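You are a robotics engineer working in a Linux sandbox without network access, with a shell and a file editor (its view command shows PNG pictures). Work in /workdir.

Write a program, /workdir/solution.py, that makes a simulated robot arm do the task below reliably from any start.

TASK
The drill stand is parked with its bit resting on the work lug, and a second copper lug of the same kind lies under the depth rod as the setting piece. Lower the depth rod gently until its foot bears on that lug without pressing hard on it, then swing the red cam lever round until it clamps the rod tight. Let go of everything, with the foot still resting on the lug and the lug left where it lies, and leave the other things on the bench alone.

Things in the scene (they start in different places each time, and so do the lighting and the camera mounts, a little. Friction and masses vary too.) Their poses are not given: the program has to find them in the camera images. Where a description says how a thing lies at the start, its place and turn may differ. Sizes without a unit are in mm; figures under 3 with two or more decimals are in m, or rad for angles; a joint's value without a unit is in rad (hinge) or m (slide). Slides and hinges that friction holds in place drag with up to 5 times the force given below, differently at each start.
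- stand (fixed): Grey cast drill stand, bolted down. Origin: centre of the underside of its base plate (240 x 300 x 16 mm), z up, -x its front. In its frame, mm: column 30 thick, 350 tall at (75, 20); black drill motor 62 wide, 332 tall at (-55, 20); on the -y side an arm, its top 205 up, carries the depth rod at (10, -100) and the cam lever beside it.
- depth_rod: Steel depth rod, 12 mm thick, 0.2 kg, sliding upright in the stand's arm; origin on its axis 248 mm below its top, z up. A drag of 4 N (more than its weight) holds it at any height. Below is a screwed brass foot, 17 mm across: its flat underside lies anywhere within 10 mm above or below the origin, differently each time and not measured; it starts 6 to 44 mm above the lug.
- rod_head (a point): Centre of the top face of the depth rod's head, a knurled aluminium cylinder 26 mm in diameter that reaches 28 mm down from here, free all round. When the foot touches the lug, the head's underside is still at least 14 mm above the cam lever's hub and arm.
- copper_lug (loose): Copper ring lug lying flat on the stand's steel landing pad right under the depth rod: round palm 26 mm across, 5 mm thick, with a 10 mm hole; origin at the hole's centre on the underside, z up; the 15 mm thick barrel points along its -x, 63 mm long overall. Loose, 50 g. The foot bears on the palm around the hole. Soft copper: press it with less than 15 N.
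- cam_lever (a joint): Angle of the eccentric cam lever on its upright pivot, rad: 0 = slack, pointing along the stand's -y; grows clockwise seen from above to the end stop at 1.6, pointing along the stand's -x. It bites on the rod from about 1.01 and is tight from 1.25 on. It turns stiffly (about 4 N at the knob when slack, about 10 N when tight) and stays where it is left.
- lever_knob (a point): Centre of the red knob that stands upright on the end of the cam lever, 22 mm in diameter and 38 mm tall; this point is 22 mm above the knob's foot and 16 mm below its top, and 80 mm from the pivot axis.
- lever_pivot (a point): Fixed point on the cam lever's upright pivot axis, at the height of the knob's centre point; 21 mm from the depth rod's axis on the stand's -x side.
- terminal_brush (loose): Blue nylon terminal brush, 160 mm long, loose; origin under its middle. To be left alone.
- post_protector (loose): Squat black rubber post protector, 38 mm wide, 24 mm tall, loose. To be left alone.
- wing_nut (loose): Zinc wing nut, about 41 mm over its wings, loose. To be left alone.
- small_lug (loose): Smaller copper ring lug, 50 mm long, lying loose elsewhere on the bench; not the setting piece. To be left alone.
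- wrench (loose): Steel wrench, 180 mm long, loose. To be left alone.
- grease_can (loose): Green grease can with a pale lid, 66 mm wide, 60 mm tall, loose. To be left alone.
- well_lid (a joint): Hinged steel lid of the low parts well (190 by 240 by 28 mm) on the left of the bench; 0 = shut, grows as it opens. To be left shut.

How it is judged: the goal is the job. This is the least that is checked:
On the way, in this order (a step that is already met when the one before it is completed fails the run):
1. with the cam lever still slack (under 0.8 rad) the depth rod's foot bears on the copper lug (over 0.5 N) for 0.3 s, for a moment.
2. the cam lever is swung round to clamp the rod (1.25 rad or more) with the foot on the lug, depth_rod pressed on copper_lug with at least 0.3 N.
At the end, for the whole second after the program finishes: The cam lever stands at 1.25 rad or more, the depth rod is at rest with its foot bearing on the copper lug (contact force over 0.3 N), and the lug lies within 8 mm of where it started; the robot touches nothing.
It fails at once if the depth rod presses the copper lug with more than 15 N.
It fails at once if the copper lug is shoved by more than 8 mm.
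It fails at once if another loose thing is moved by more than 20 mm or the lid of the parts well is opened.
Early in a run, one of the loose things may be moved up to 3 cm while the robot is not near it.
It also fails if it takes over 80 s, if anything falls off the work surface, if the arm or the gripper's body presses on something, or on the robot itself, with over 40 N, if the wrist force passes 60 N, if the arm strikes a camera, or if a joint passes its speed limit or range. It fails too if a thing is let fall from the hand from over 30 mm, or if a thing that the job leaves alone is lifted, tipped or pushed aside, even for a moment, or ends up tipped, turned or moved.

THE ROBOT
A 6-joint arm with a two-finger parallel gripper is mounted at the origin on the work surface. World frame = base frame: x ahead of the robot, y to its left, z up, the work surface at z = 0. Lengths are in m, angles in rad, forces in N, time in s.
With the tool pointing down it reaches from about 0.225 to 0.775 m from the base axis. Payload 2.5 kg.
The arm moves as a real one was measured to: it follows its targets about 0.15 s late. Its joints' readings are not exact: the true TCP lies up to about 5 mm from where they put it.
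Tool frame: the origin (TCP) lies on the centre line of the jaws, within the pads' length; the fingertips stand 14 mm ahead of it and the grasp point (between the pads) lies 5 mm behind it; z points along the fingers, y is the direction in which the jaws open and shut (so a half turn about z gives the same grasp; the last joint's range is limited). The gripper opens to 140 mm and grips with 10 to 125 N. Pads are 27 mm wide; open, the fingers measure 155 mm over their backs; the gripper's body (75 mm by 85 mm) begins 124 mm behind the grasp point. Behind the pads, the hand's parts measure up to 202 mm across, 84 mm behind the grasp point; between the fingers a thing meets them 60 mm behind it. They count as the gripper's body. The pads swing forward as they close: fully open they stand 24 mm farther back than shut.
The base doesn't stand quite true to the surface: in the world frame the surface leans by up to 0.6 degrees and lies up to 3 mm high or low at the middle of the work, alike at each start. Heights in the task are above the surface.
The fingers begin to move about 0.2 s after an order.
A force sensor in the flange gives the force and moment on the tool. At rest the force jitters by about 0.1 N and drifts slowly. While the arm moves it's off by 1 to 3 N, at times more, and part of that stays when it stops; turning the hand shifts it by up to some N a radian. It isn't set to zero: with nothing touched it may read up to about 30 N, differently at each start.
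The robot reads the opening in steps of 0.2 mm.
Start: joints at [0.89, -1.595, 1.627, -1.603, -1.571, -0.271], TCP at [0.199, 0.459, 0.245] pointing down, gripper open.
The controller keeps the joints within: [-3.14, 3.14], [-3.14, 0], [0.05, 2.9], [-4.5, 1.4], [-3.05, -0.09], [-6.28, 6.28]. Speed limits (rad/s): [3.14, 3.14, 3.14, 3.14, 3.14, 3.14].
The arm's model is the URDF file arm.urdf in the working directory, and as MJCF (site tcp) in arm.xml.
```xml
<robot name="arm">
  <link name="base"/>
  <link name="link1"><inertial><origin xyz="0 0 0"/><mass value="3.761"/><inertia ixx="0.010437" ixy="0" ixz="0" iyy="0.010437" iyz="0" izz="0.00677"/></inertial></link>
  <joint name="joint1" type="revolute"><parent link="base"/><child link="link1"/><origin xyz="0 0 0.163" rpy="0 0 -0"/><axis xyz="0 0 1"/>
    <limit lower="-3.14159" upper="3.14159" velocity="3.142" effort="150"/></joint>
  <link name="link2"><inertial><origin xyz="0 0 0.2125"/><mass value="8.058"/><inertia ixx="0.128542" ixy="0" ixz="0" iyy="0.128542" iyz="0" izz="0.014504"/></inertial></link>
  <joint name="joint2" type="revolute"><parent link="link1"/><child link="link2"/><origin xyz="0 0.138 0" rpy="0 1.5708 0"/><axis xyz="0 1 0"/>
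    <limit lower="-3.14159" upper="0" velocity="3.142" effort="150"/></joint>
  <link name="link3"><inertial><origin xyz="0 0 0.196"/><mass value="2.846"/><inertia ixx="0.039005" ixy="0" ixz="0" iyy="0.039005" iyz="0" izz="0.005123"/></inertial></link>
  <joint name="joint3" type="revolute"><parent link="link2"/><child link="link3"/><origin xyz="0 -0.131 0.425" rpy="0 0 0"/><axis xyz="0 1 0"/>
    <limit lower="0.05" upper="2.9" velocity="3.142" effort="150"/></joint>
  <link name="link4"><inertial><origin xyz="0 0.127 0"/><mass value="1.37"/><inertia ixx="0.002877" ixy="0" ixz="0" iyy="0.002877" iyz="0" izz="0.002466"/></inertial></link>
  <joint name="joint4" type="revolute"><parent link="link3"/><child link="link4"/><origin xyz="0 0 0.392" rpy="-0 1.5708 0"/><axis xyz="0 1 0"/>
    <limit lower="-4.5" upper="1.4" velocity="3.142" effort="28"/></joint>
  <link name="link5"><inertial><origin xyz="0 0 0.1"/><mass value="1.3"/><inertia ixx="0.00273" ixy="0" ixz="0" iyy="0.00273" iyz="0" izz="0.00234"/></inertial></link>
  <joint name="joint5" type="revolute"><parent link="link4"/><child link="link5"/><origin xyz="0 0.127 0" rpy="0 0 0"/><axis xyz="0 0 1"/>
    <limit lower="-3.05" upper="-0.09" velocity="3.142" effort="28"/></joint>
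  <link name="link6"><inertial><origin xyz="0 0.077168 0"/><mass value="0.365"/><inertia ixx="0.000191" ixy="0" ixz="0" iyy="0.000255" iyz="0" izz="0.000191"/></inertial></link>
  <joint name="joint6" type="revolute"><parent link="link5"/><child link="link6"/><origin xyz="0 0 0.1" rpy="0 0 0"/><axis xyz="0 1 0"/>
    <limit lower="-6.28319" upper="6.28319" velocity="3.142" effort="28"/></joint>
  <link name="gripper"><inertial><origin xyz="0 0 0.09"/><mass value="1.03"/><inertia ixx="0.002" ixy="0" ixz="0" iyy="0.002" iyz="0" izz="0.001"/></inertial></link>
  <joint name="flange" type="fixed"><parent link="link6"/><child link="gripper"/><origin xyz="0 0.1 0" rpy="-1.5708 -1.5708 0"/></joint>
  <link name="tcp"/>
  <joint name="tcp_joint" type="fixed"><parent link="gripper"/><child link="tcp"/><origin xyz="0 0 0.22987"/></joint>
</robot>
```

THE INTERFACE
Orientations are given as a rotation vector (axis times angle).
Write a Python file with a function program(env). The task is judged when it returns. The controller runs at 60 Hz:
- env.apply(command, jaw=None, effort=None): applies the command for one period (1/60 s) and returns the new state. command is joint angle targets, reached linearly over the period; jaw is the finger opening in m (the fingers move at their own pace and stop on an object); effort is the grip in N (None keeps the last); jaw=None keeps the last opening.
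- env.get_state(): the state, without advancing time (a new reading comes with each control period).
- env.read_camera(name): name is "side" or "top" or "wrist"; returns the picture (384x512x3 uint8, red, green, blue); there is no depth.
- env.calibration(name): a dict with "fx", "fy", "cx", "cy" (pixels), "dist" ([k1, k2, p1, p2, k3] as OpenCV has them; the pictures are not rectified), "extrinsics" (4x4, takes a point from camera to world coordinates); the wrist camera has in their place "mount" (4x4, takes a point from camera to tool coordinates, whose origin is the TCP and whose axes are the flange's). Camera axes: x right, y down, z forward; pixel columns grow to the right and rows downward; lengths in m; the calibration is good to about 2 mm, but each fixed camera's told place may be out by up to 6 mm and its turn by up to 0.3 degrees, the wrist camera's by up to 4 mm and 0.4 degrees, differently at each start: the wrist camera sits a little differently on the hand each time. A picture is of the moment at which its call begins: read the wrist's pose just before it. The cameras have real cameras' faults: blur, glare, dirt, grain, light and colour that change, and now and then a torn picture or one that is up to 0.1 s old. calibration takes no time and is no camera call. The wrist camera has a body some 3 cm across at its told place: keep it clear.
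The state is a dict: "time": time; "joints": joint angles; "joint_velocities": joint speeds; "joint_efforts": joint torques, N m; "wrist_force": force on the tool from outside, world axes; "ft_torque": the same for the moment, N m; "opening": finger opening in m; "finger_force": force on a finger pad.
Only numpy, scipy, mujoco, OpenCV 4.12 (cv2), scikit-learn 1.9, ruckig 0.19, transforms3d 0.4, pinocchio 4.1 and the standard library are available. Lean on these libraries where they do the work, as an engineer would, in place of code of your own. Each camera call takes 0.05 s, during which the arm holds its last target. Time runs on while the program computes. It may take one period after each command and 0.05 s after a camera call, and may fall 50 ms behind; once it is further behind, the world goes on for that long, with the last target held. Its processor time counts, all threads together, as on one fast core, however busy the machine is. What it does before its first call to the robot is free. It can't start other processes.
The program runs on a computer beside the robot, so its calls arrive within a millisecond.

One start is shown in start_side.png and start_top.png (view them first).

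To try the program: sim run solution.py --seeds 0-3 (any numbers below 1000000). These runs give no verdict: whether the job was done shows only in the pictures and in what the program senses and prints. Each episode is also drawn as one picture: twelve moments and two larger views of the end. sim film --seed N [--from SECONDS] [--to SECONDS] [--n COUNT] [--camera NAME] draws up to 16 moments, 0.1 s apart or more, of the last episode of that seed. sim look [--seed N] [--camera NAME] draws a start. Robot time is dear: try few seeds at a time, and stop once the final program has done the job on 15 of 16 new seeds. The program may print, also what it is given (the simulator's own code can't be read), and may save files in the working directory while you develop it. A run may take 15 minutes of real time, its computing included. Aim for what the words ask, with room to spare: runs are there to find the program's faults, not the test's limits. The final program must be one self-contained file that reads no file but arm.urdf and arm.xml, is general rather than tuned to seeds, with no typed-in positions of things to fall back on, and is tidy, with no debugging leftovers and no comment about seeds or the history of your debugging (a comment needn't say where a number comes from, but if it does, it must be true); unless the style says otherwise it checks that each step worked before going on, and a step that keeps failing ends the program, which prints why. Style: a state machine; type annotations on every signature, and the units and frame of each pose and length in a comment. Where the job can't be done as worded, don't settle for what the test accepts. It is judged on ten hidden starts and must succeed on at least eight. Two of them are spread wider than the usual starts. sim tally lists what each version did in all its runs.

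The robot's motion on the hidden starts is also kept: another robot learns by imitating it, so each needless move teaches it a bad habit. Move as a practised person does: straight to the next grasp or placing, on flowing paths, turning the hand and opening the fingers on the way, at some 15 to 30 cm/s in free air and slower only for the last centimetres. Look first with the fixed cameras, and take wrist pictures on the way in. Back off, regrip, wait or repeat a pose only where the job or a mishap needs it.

View /workdir/start_side.png

View /workdir/start_top.png

```bash
cd /workdir; ls -la; cat arm.xml; sim --help; sim run --help; sim look --help; sim film --help; nproc
```

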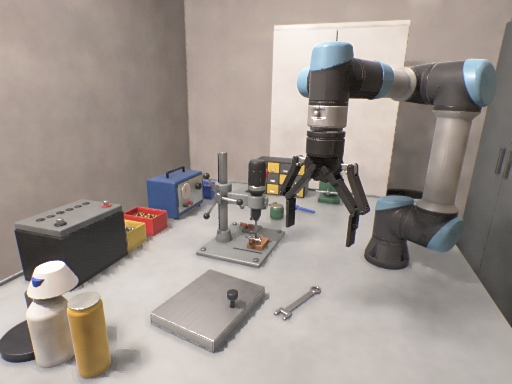

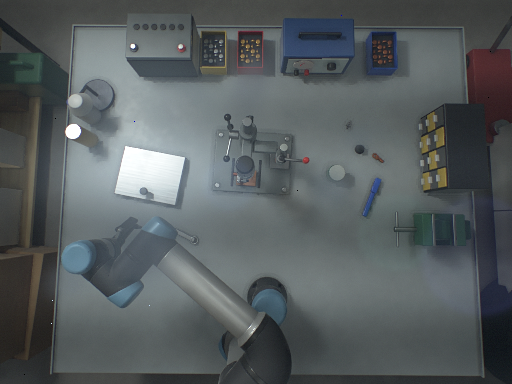

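```text
total 516
drwxr-xr-x  3 agent agent   4096 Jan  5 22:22 .
drwxr-xr-x 23 root  root    4096 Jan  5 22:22 ..
-rw-r--r--  1 agent agent   2854 Jan  1  1970 arm.urdf
-rw-r--r--  1 agent agent   1910 Jan  1  1970 arm.xml
drwxr-xr-x  2 agent agent   4096 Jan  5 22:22 pics
-rw-r--r--  1 agent agent 243053 Jan  1  1970 start_side.png
-rw-r--r--  1 agent agent 258958 Jan  1  1970 start_top.png
<mujoco model="arm">
  <compiler angle="radian" eulerseq="XYZ"/>
  <worldbody>
    <body name="link1" pos="0 0 0.163" euler="0 0 -0">
      <joint name="joint1" axis="0 0 1" range="-3.14159 3.14159" armature="2.92"/>
      <inertial pos="0 0 0" mass="3.761" fullinertia="0.010437 0.010437 0.00677 0 0 0"/>
      <body name="link2" pos="0 0.138 0" euler="0 1.5708 0">
        <joint name="joint2" axis="0 1 0" range="-3.14159 0" armature="2.93"/>
        <inertial pos="0 0 0.2125" mass="8.058" fullinertia="0.128542 0.128542 0.014504 0 0 0"/>
        <body name="link3" pos="0 -0.131 0.425" euler="0 0 0">
          <joint name="joint3" axis="0 1 0" range="0.05 2.9" armature="2.59"/>
          <inertial pos="0 0 0.196" mass="2.846" fullinertia="0.039005 0.039005 0.005123 0 0 0"/>
          <body name="link4" pos="0 0 0.392" euler="-0 1.5708 0">
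            <joint name="joint4" axis="0 1 0" range="-4.5 1.4" armature="0.304"/>
            <inertial pos="0 0.127 0" mass="1.37" fullinertia="0.002877 0.002877 0.002466 0 0 0"/>
            <body name="link5" pos="0 0.127 0" euler="0 0 0">
              <joint name="joint5" axis="0 0 1" range="-3.05 -0.09" armature="0.299"/>
              <inertial pos="0 0 0.1" mass="1.3" fullinertia="0.00273 0.00273 0.00234 0 0 0"/>
              <body name="link6" pos="0 0 0.1" euler="0 0 0">
                <joint name="joint6" axis="0 1 0" range="-6.28319 6.28319" armature="0.292"/>
                <inertial pos="0 0.077168 0" mass="0.365" fullinertia="0.000191 0.000255 0.000191 0 0 0"/>
                <body name="gripper" pos="0 0.1 0" euler="-1.5708 -1.5708 0">
                  <inertial pos="0 0 0.090" mass="1.03" diaginertia="0.002 0.002 0.001"/>
                  <site name="tcp" pos="0 0 0.22987"/>
                </body>
              </body>
            </body>
          </body>
        </body>
      </body>
    </body>
  </worldbody>
</mujoco>usage: sim [-h] {run,look,film,tally} ...

positional arguments:
  {run,look,film,tally}

options:
  -h, --help            show this help message and exit
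usage: sim run [-h] [--seeds SEEDS] [--film] program

positional arguments:
  program

options:
  -h, --help     show this help message and exit
  --seeds SEEDS
  --film
usage: sim look [-h] [--seed SEED] [--camera CAMERA]

options:
  -h, --help       show this help message and exit
  --seed SEED
  --camera CAMERA
usage: sim film [-h] [--seed SEED] [--from START] [--to STOP] [--n N]
                [--camera CAMERA]

options:
  -h, --help       show this help message and exit
  --seed SEED
  --from START
  --to STOP
  --n N
  --camera CAMERA
4
```

```bash
cd /workdir; for s in 1 2 3 4 5 6; do sim look --seed $s --camera top; done; sim look --seed 1 --camera wrist; sim look --seed 1; ls pics; python -c "import cv2,mujoco,ruckig;print('ok')"
```

```text
picture: /workdir/pics/look_1.png
picture: /workdir/pics/look_2.png
picture: /workdir/pics/look_3.png
picture: /workdir/pics/look_4.png
picture: /workdir/pics/look_5.png
picture: /workdir/pics/look_6.png
picture: /workdir/pics/look_7.png
picture: /workdir/pics/look_8.png
look_1.png
look_2.png
look_3.png
look_4.png
look_5.png
look_6.png
look_7.png
look_8.png
ok
```

```bash
cd /workdir; python -c "
import cv2,numpy as np
ims=[cv2.imread(f'pics/look_{i}.png') for i in range(1,9)]
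print([i.shape for i in ims])
cv2.imwrite('m.png',np.vstack([np.hstack(ims[:3]),np.hstack(ims[3:6])]))
a=cv2.imread('start_top.png')[95:215,190:350];b=cv2.imread('start_side.png')[145:275,170:330]
cv2.imwrite('m2.png',cv2.resize(np.vstack([a,b]),None,fx=6,fy=6,interpolation=cv2.INTER_CUBIC))
"
```

View /workdir/m.png

View /workdir/m2.png

View /workdir/pics/look_7.png

```text
[(384, 512, 3), (384, 512, 3), (384, 512, 3), (384, 512, 3), (384, 512, 3), (384, 512, 3), (384, 512, 3), (384, 512, 3)]
```

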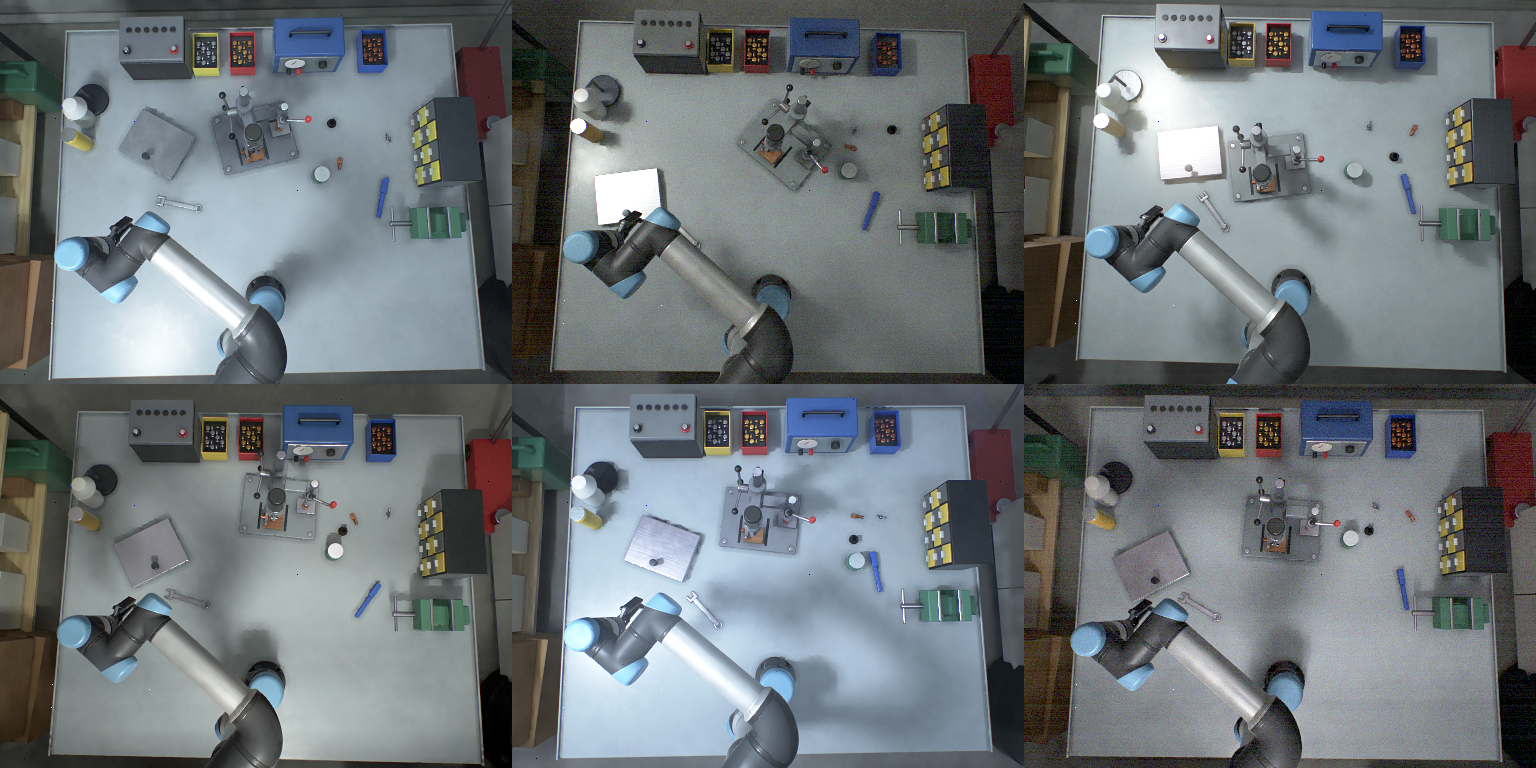

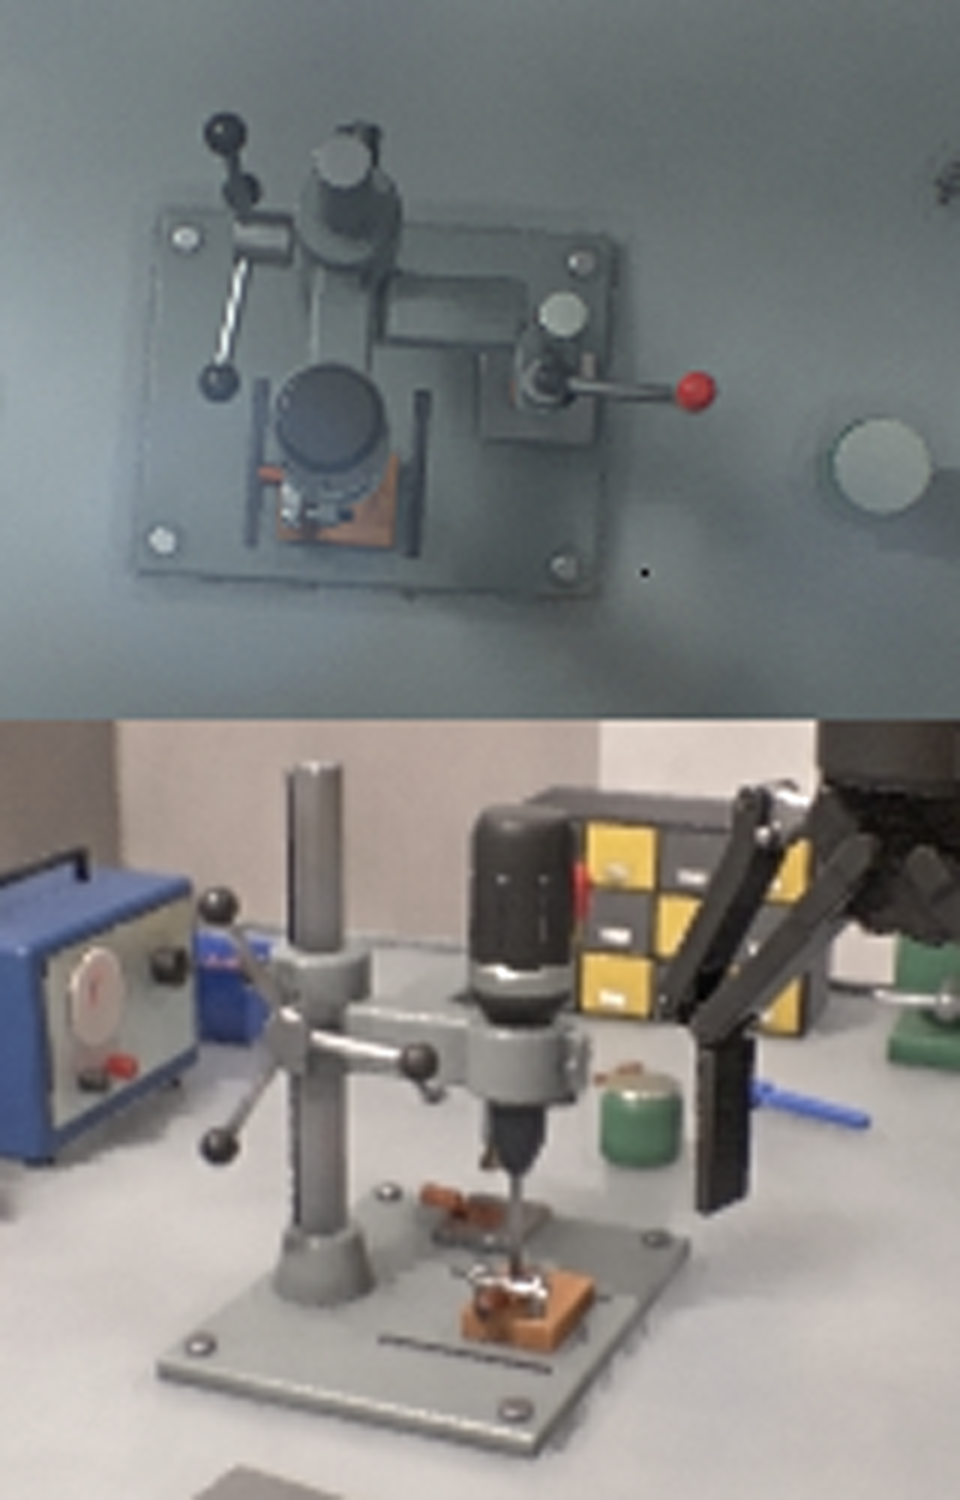

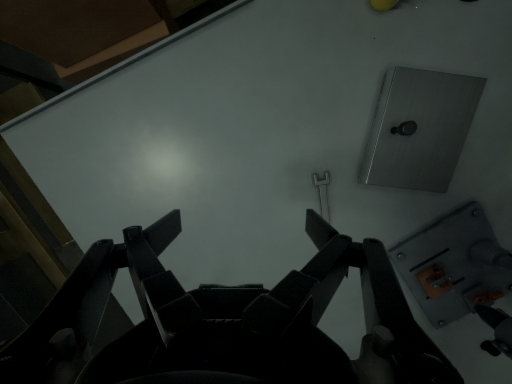

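```bash
cd /workdir; mkdir -p d; cat > p0.py <<'E'
import numpy as np, cv2, pickle, time
def program(env):
    np.set_printoptions(precision=4,suppress=True)
    d={}
    for n in ('top','side','wrist'):
        c=env.calibration(n); print(n,c)
        d[n]=(c,[env.read_camera(n) for _ in range(2)])
    d['s']=env.get_state();print(d['s'])
    pickle.dump(d,open('d/p0_%d.pkl'%int(time.time()*1000),'wb'))
E
sim run p0.py --seeds 1-2; ls d pics
```

```text
seed 1: ran (1.6 s)
  peaks (forces smoothed over 0.04 s; joint_speed as a share of its limit): {'wrist_N': 0.02, 'joint_speed': 0.0}
  printed:
    top {'fx': 391.672, 'fy': 391.672, 'cx': 253.02800000000002, 'cy': 173.652, 'dist': array([0., 0., 0., 0., 0.]), 'extrinsics': array([[-0.02  , -0.9897,  0.1419,  0.2421],
           [-0.9997,  0.0215,  0.0093,  0.0325],
           [-0.0122, -0.1416, -0.9898,  1.5288],
           [ 0.    ,  0.    ,  0.    ,  1.    ]])}
    side {'fx': 313.32, 'fy': 312.92800000000005, 'cx': 261.556, 'cy': 193.364, 'dist': array([-0.0529,  0.0621,  0.0002,  0.0004, -0.021 ]), 'extrinsics': array([[-0.9652, -0.0526,  0.256 ,  0.1403],
           [-0.2598,  0.2999, -0.9179,  1.1037],
           [-0.0285, -0.9525, -0.3032,  0.5395],
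           [ 0.    ,  0.    ,  0.    ,  1.    ]])}
    wrist {'fx': 186.2558154859967, 'fy': 186.02174629324546, 'cx': 252.20405271828668, 'cy': 194.76431630971996, 'dist': array([0., 0., 0., 0., 0.]), 'mount': array([[ 0.0003, -0.9775, -0.2109,  0.0694],
           [ 1.    ,  0.0003,  0.0004,  0.007 ],
           [-0.0003, -0.2109,  0.9775, -0.2101],
           [ 0.    ,  0.    ,  0.    ,  1.    ]])}
    {'time': 0.3, 'joints': array([ 0.8897, -1.5945,  1.6272, -1.6035, -1.5708, -0.2713]), 'joint_velocities': array([ 0.0002, -0.0002,  0.001 , -0.0012,  0.0004,  0.0003]), 'joint_efforts': array([  0.1296, -23.0348, -23.674 ,  -2.6054,  -0.002 ,  -0.0034]), 'wrist_force': array([  2.3058, -16.2307,  -7.2575]), 'ft_torque': array([-0.1787,  0.0589, -0.2116]), 'finger_force': 0.0, 'opening': 0.14007}
seed 2: ran (1.6 s)
  peaks (forces smoothed over 0.04 s; joint_speed as a share of its limit): {'wrist_N': 0.02, 'joint_speed': 0.0}
  printed:
    top {'fx': 391.672, 'fy': 391.672, 'cx': 253.02800000000002, 'cy': 173.652, 'dist': array([0., 0., 0., 0., 0.]), 'extrinsics': array([[ 0.0144, -0.9902,  0.1386,  0.2535],
           [-0.9998, -0.0164, -0.0132,  0.0494],
           [ 0.0153, -0.1384, -0.9903,  1.5343],
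           [ 0.    ,  0.    ,  0.    ,  1.    ]])}
    side {'fx': 313.32, 'fy': 312.92800000000005, 'cx': 261.556, 'cy': 193.364, 'dist': array([-0.0529,  0.0621,  0.0002,  0.0004, -0.021 ]), 'extrinsics': array([[-0.96  , -0.0851,  0.2666,  0.1364],
           [-0.2799,  0.3034, -0.9108,  1.1074],
           [-0.0034, -0.9491, -0.3151,  0.5612],
           [ 0.    ,  0.    ,  0.    ,  1.    ]])}
    wrist {'fx': 186.2558154859967, 'fy': 186.02174629324546, 'cx': 252.20405271828668, 'cy': 194.76431630971996, 'dist': array([0., 0., 0., 0., 0.]), 'mount': array([[ 0.0003, -0.9775, -0.2109,  0.0694],
           [ 1.    ,  0.0003,  0.0004,  0.007 ],
           [-0.0003, -0.2109,  0.9775, -0.2102],
           [ 0.    ,  0.    ,  0.    ,  1.    ]])}
    {'time': 0.3, 'joints': array([ 0.8897, -1.5945,  1.6272, -1.6035, -1.5708, -0.2713]), 'joint_velocities': array([-0.0002, -0.0002,  0.0007, -0.0014,  0.0008, -0.0002]), 'joint_efforts': array([  0.1302, -23.0397, -23.671 ,  -2.606 ,  -0.0042,  -0.005 ]), 'wrist_force': array([ -0.542 ,  -6.2423, -24.1598]), 'ft_torque': array([ 0.2224,  0.3249, -0.0872]), 'finger_force': 0.0, 'opening': 0.14007}
2 run
d:
p0_1799187813166.pkl
p0_1799187813407.pkl

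pics:
look_1.png
look_2.png
look_3.png
look_4.png
look_5.png
look_6.png
look_7.png
look_8.png
```

```bash
cd /workdir; cat > t1.py <<'E'
import numpy as np, cv2, pickle, glob, time
from scipy.ndimage import map_coordinates
from scipy.optimize import minimize
def proj(c,T,P):
    p=(P-T[:3,3])@T[:3,:3]
    return np.stack([c['fx']*p[...,0]/p[...,2]+c['cx'],c['fy']*p[...,1]/p[...,2]+c['cy']],-1)
def back(c,T,uv,z):
    d=T[:3,:3]@np.array([(uv[0]-c['cx'])/c['fx'],(uv[1]-c['cy'])/c['fy'],1]);return T[:3,3]+d*(z-T[2,3])/d[2]
if __name__=='__main__':
  out=[]
  for f in sorted(glob.glob('d/p0*')):
    d=pickle.load(open(f,'rb'));c,ims=d['top']
    im=(np.mean(ims,0)).astype(np.uint8)[...,::-1]
    out.append(cv2.resize(im[75:200,200:335],None,fx=7,fy=7,interpolation=cv2.INTER_CUBIC))
  cv2.imwrite('m.png',np.hstack(out))
E
python t1.py
```

View /workdir/m.png

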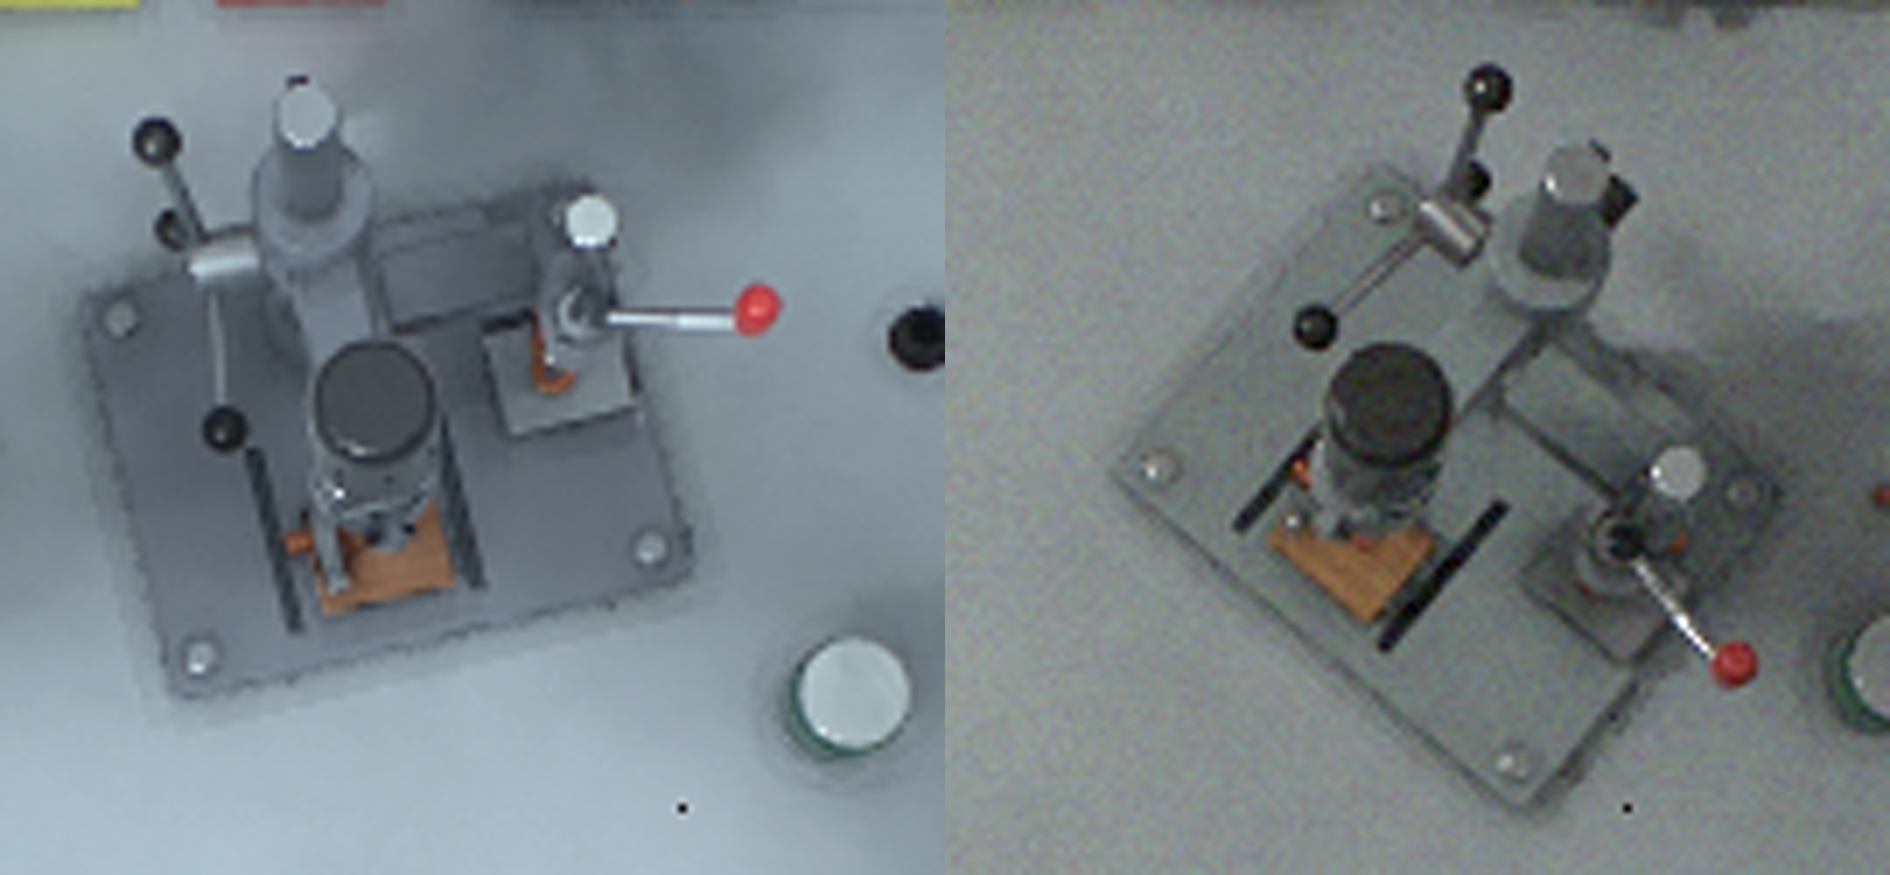

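```bash
cd /workdir; cat > t2.py <<'E'
from t1 import *
np.set_printoptions(precision=4,suppress=True)
F=sorted(glob.glob('d/p0*'))
pts=[dict(motor=(375,400,.33),col=(306,115,.35),knob=(758,308,.25),head=(591,220,.31),b1=(120,318,.018),b2=(200,657,.018),b3=(650,548,.018),s1a=(254,450,.016),s1b=(296,630,.016),s2b=(479,588,.016),hub=(585,312,.22)),
dict(motor=(1390,402,.33),col=(1576,176,.35),knob=(1734,663,.25),head=(1678,472,.29),b1=(1385,208,.018),b2=(1158,467,.018),b3=(1512,763,.018),s1b=(1238,528,.016),s2a=(1503,503,.016),s2b=(1383,650,.016),hub=(1622,538,.22))]
for k,(f,p) in enumerate(zip(F,pts)):
    c=pickle.load(open(f,'rb'))['top'][0]
    W={n:back(c,c['extrinsics'],((u-945*k+.5)/7-.5+200,(v+.5)/7-.5+75),z) for n,(u,v,z) in p.items()}
    d=W['b2']-W['b3'];yaw=np.arctan2(d[1],d[0])-np.pi/2;o=(W['b1']+W['b3'])/2
    R=np.array([[np.cos(yaw),-np.sin(yaw)],[np.sin(yaw),np.cos(yaw)]])
    print(o,yaw)
    for n in W:print(n,W[n],(W[n]-o)[:2]@R)
E
python t2.py
```

```text
[0.6076 0.0387 0.018 ] 0.21894750314795508
motor [0.547  0.0407 0.33  ] [-0.0587  0.0152]
col [0.6736 0.0689 0.35  ] [0.071  0.0151]
knob [ 0.6084 -0.1435  0.25  ] [-0.0388 -0.178 ]
head [ 0.6347 -0.0602  0.31  ] [ 0.005  -0.1024]
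b1 [0.6775 0.1868 0.018 ] [0.1004 0.1294]
b2 [0.4814 0.1435 0.018 ] [-0.1004  0.1297]
b3 [ 0.5377 -0.1095  0.018 ] [-0.1004 -0.1294]
s1a [0.5994 0.1118 0.016 ] [0.0079 0.0731]
s1b [0.4958 0.0897 0.016 ] [-0.098   0.0741]
s2b [ 0.5174 -0.0132  0.016 ] [-0.0993 -0.0311]
hub [ 0.6169 -0.0626  0.22  ] [-0.0129 -0.1009]
[ 0.5879 -0.0416  0.018 ] -0.6874507003283744
motor [0.5552 0.0034 0.33  ] [-0.0538  0.0141]
col [ 0.6557 -0.0782  0.35  ] [0.0756 0.0147]
knob [ 0.4512 -0.1644  0.25  ] [-0.0276 -0.1817]
head [ 0.5344 -0.1323  0.29  ] [ 0.0162 -0.1041]
b1 [ 0.7473 -0.0044  0.018 ] [0.0996 0.1299]
b2 [0.5934 0.1221 0.018 ] [-0.0996  0.13  ]
b3 [ 0.4285 -0.0787  0.018 ] [-0.0996 -0.1299]
s1b [0.5595 0.0763 0.016 ] [-0.0967  0.0731]
s2a [ 0.5765 -0.0731  0.016 ] [ 0.0113 -0.0316]
s2b [ 0.4913 -0.0062  0.016 ] [-0.0971 -0.0339]
hub [ 0.5167 -0.115   0.22  ] [-0.0084 -0.1019]
```

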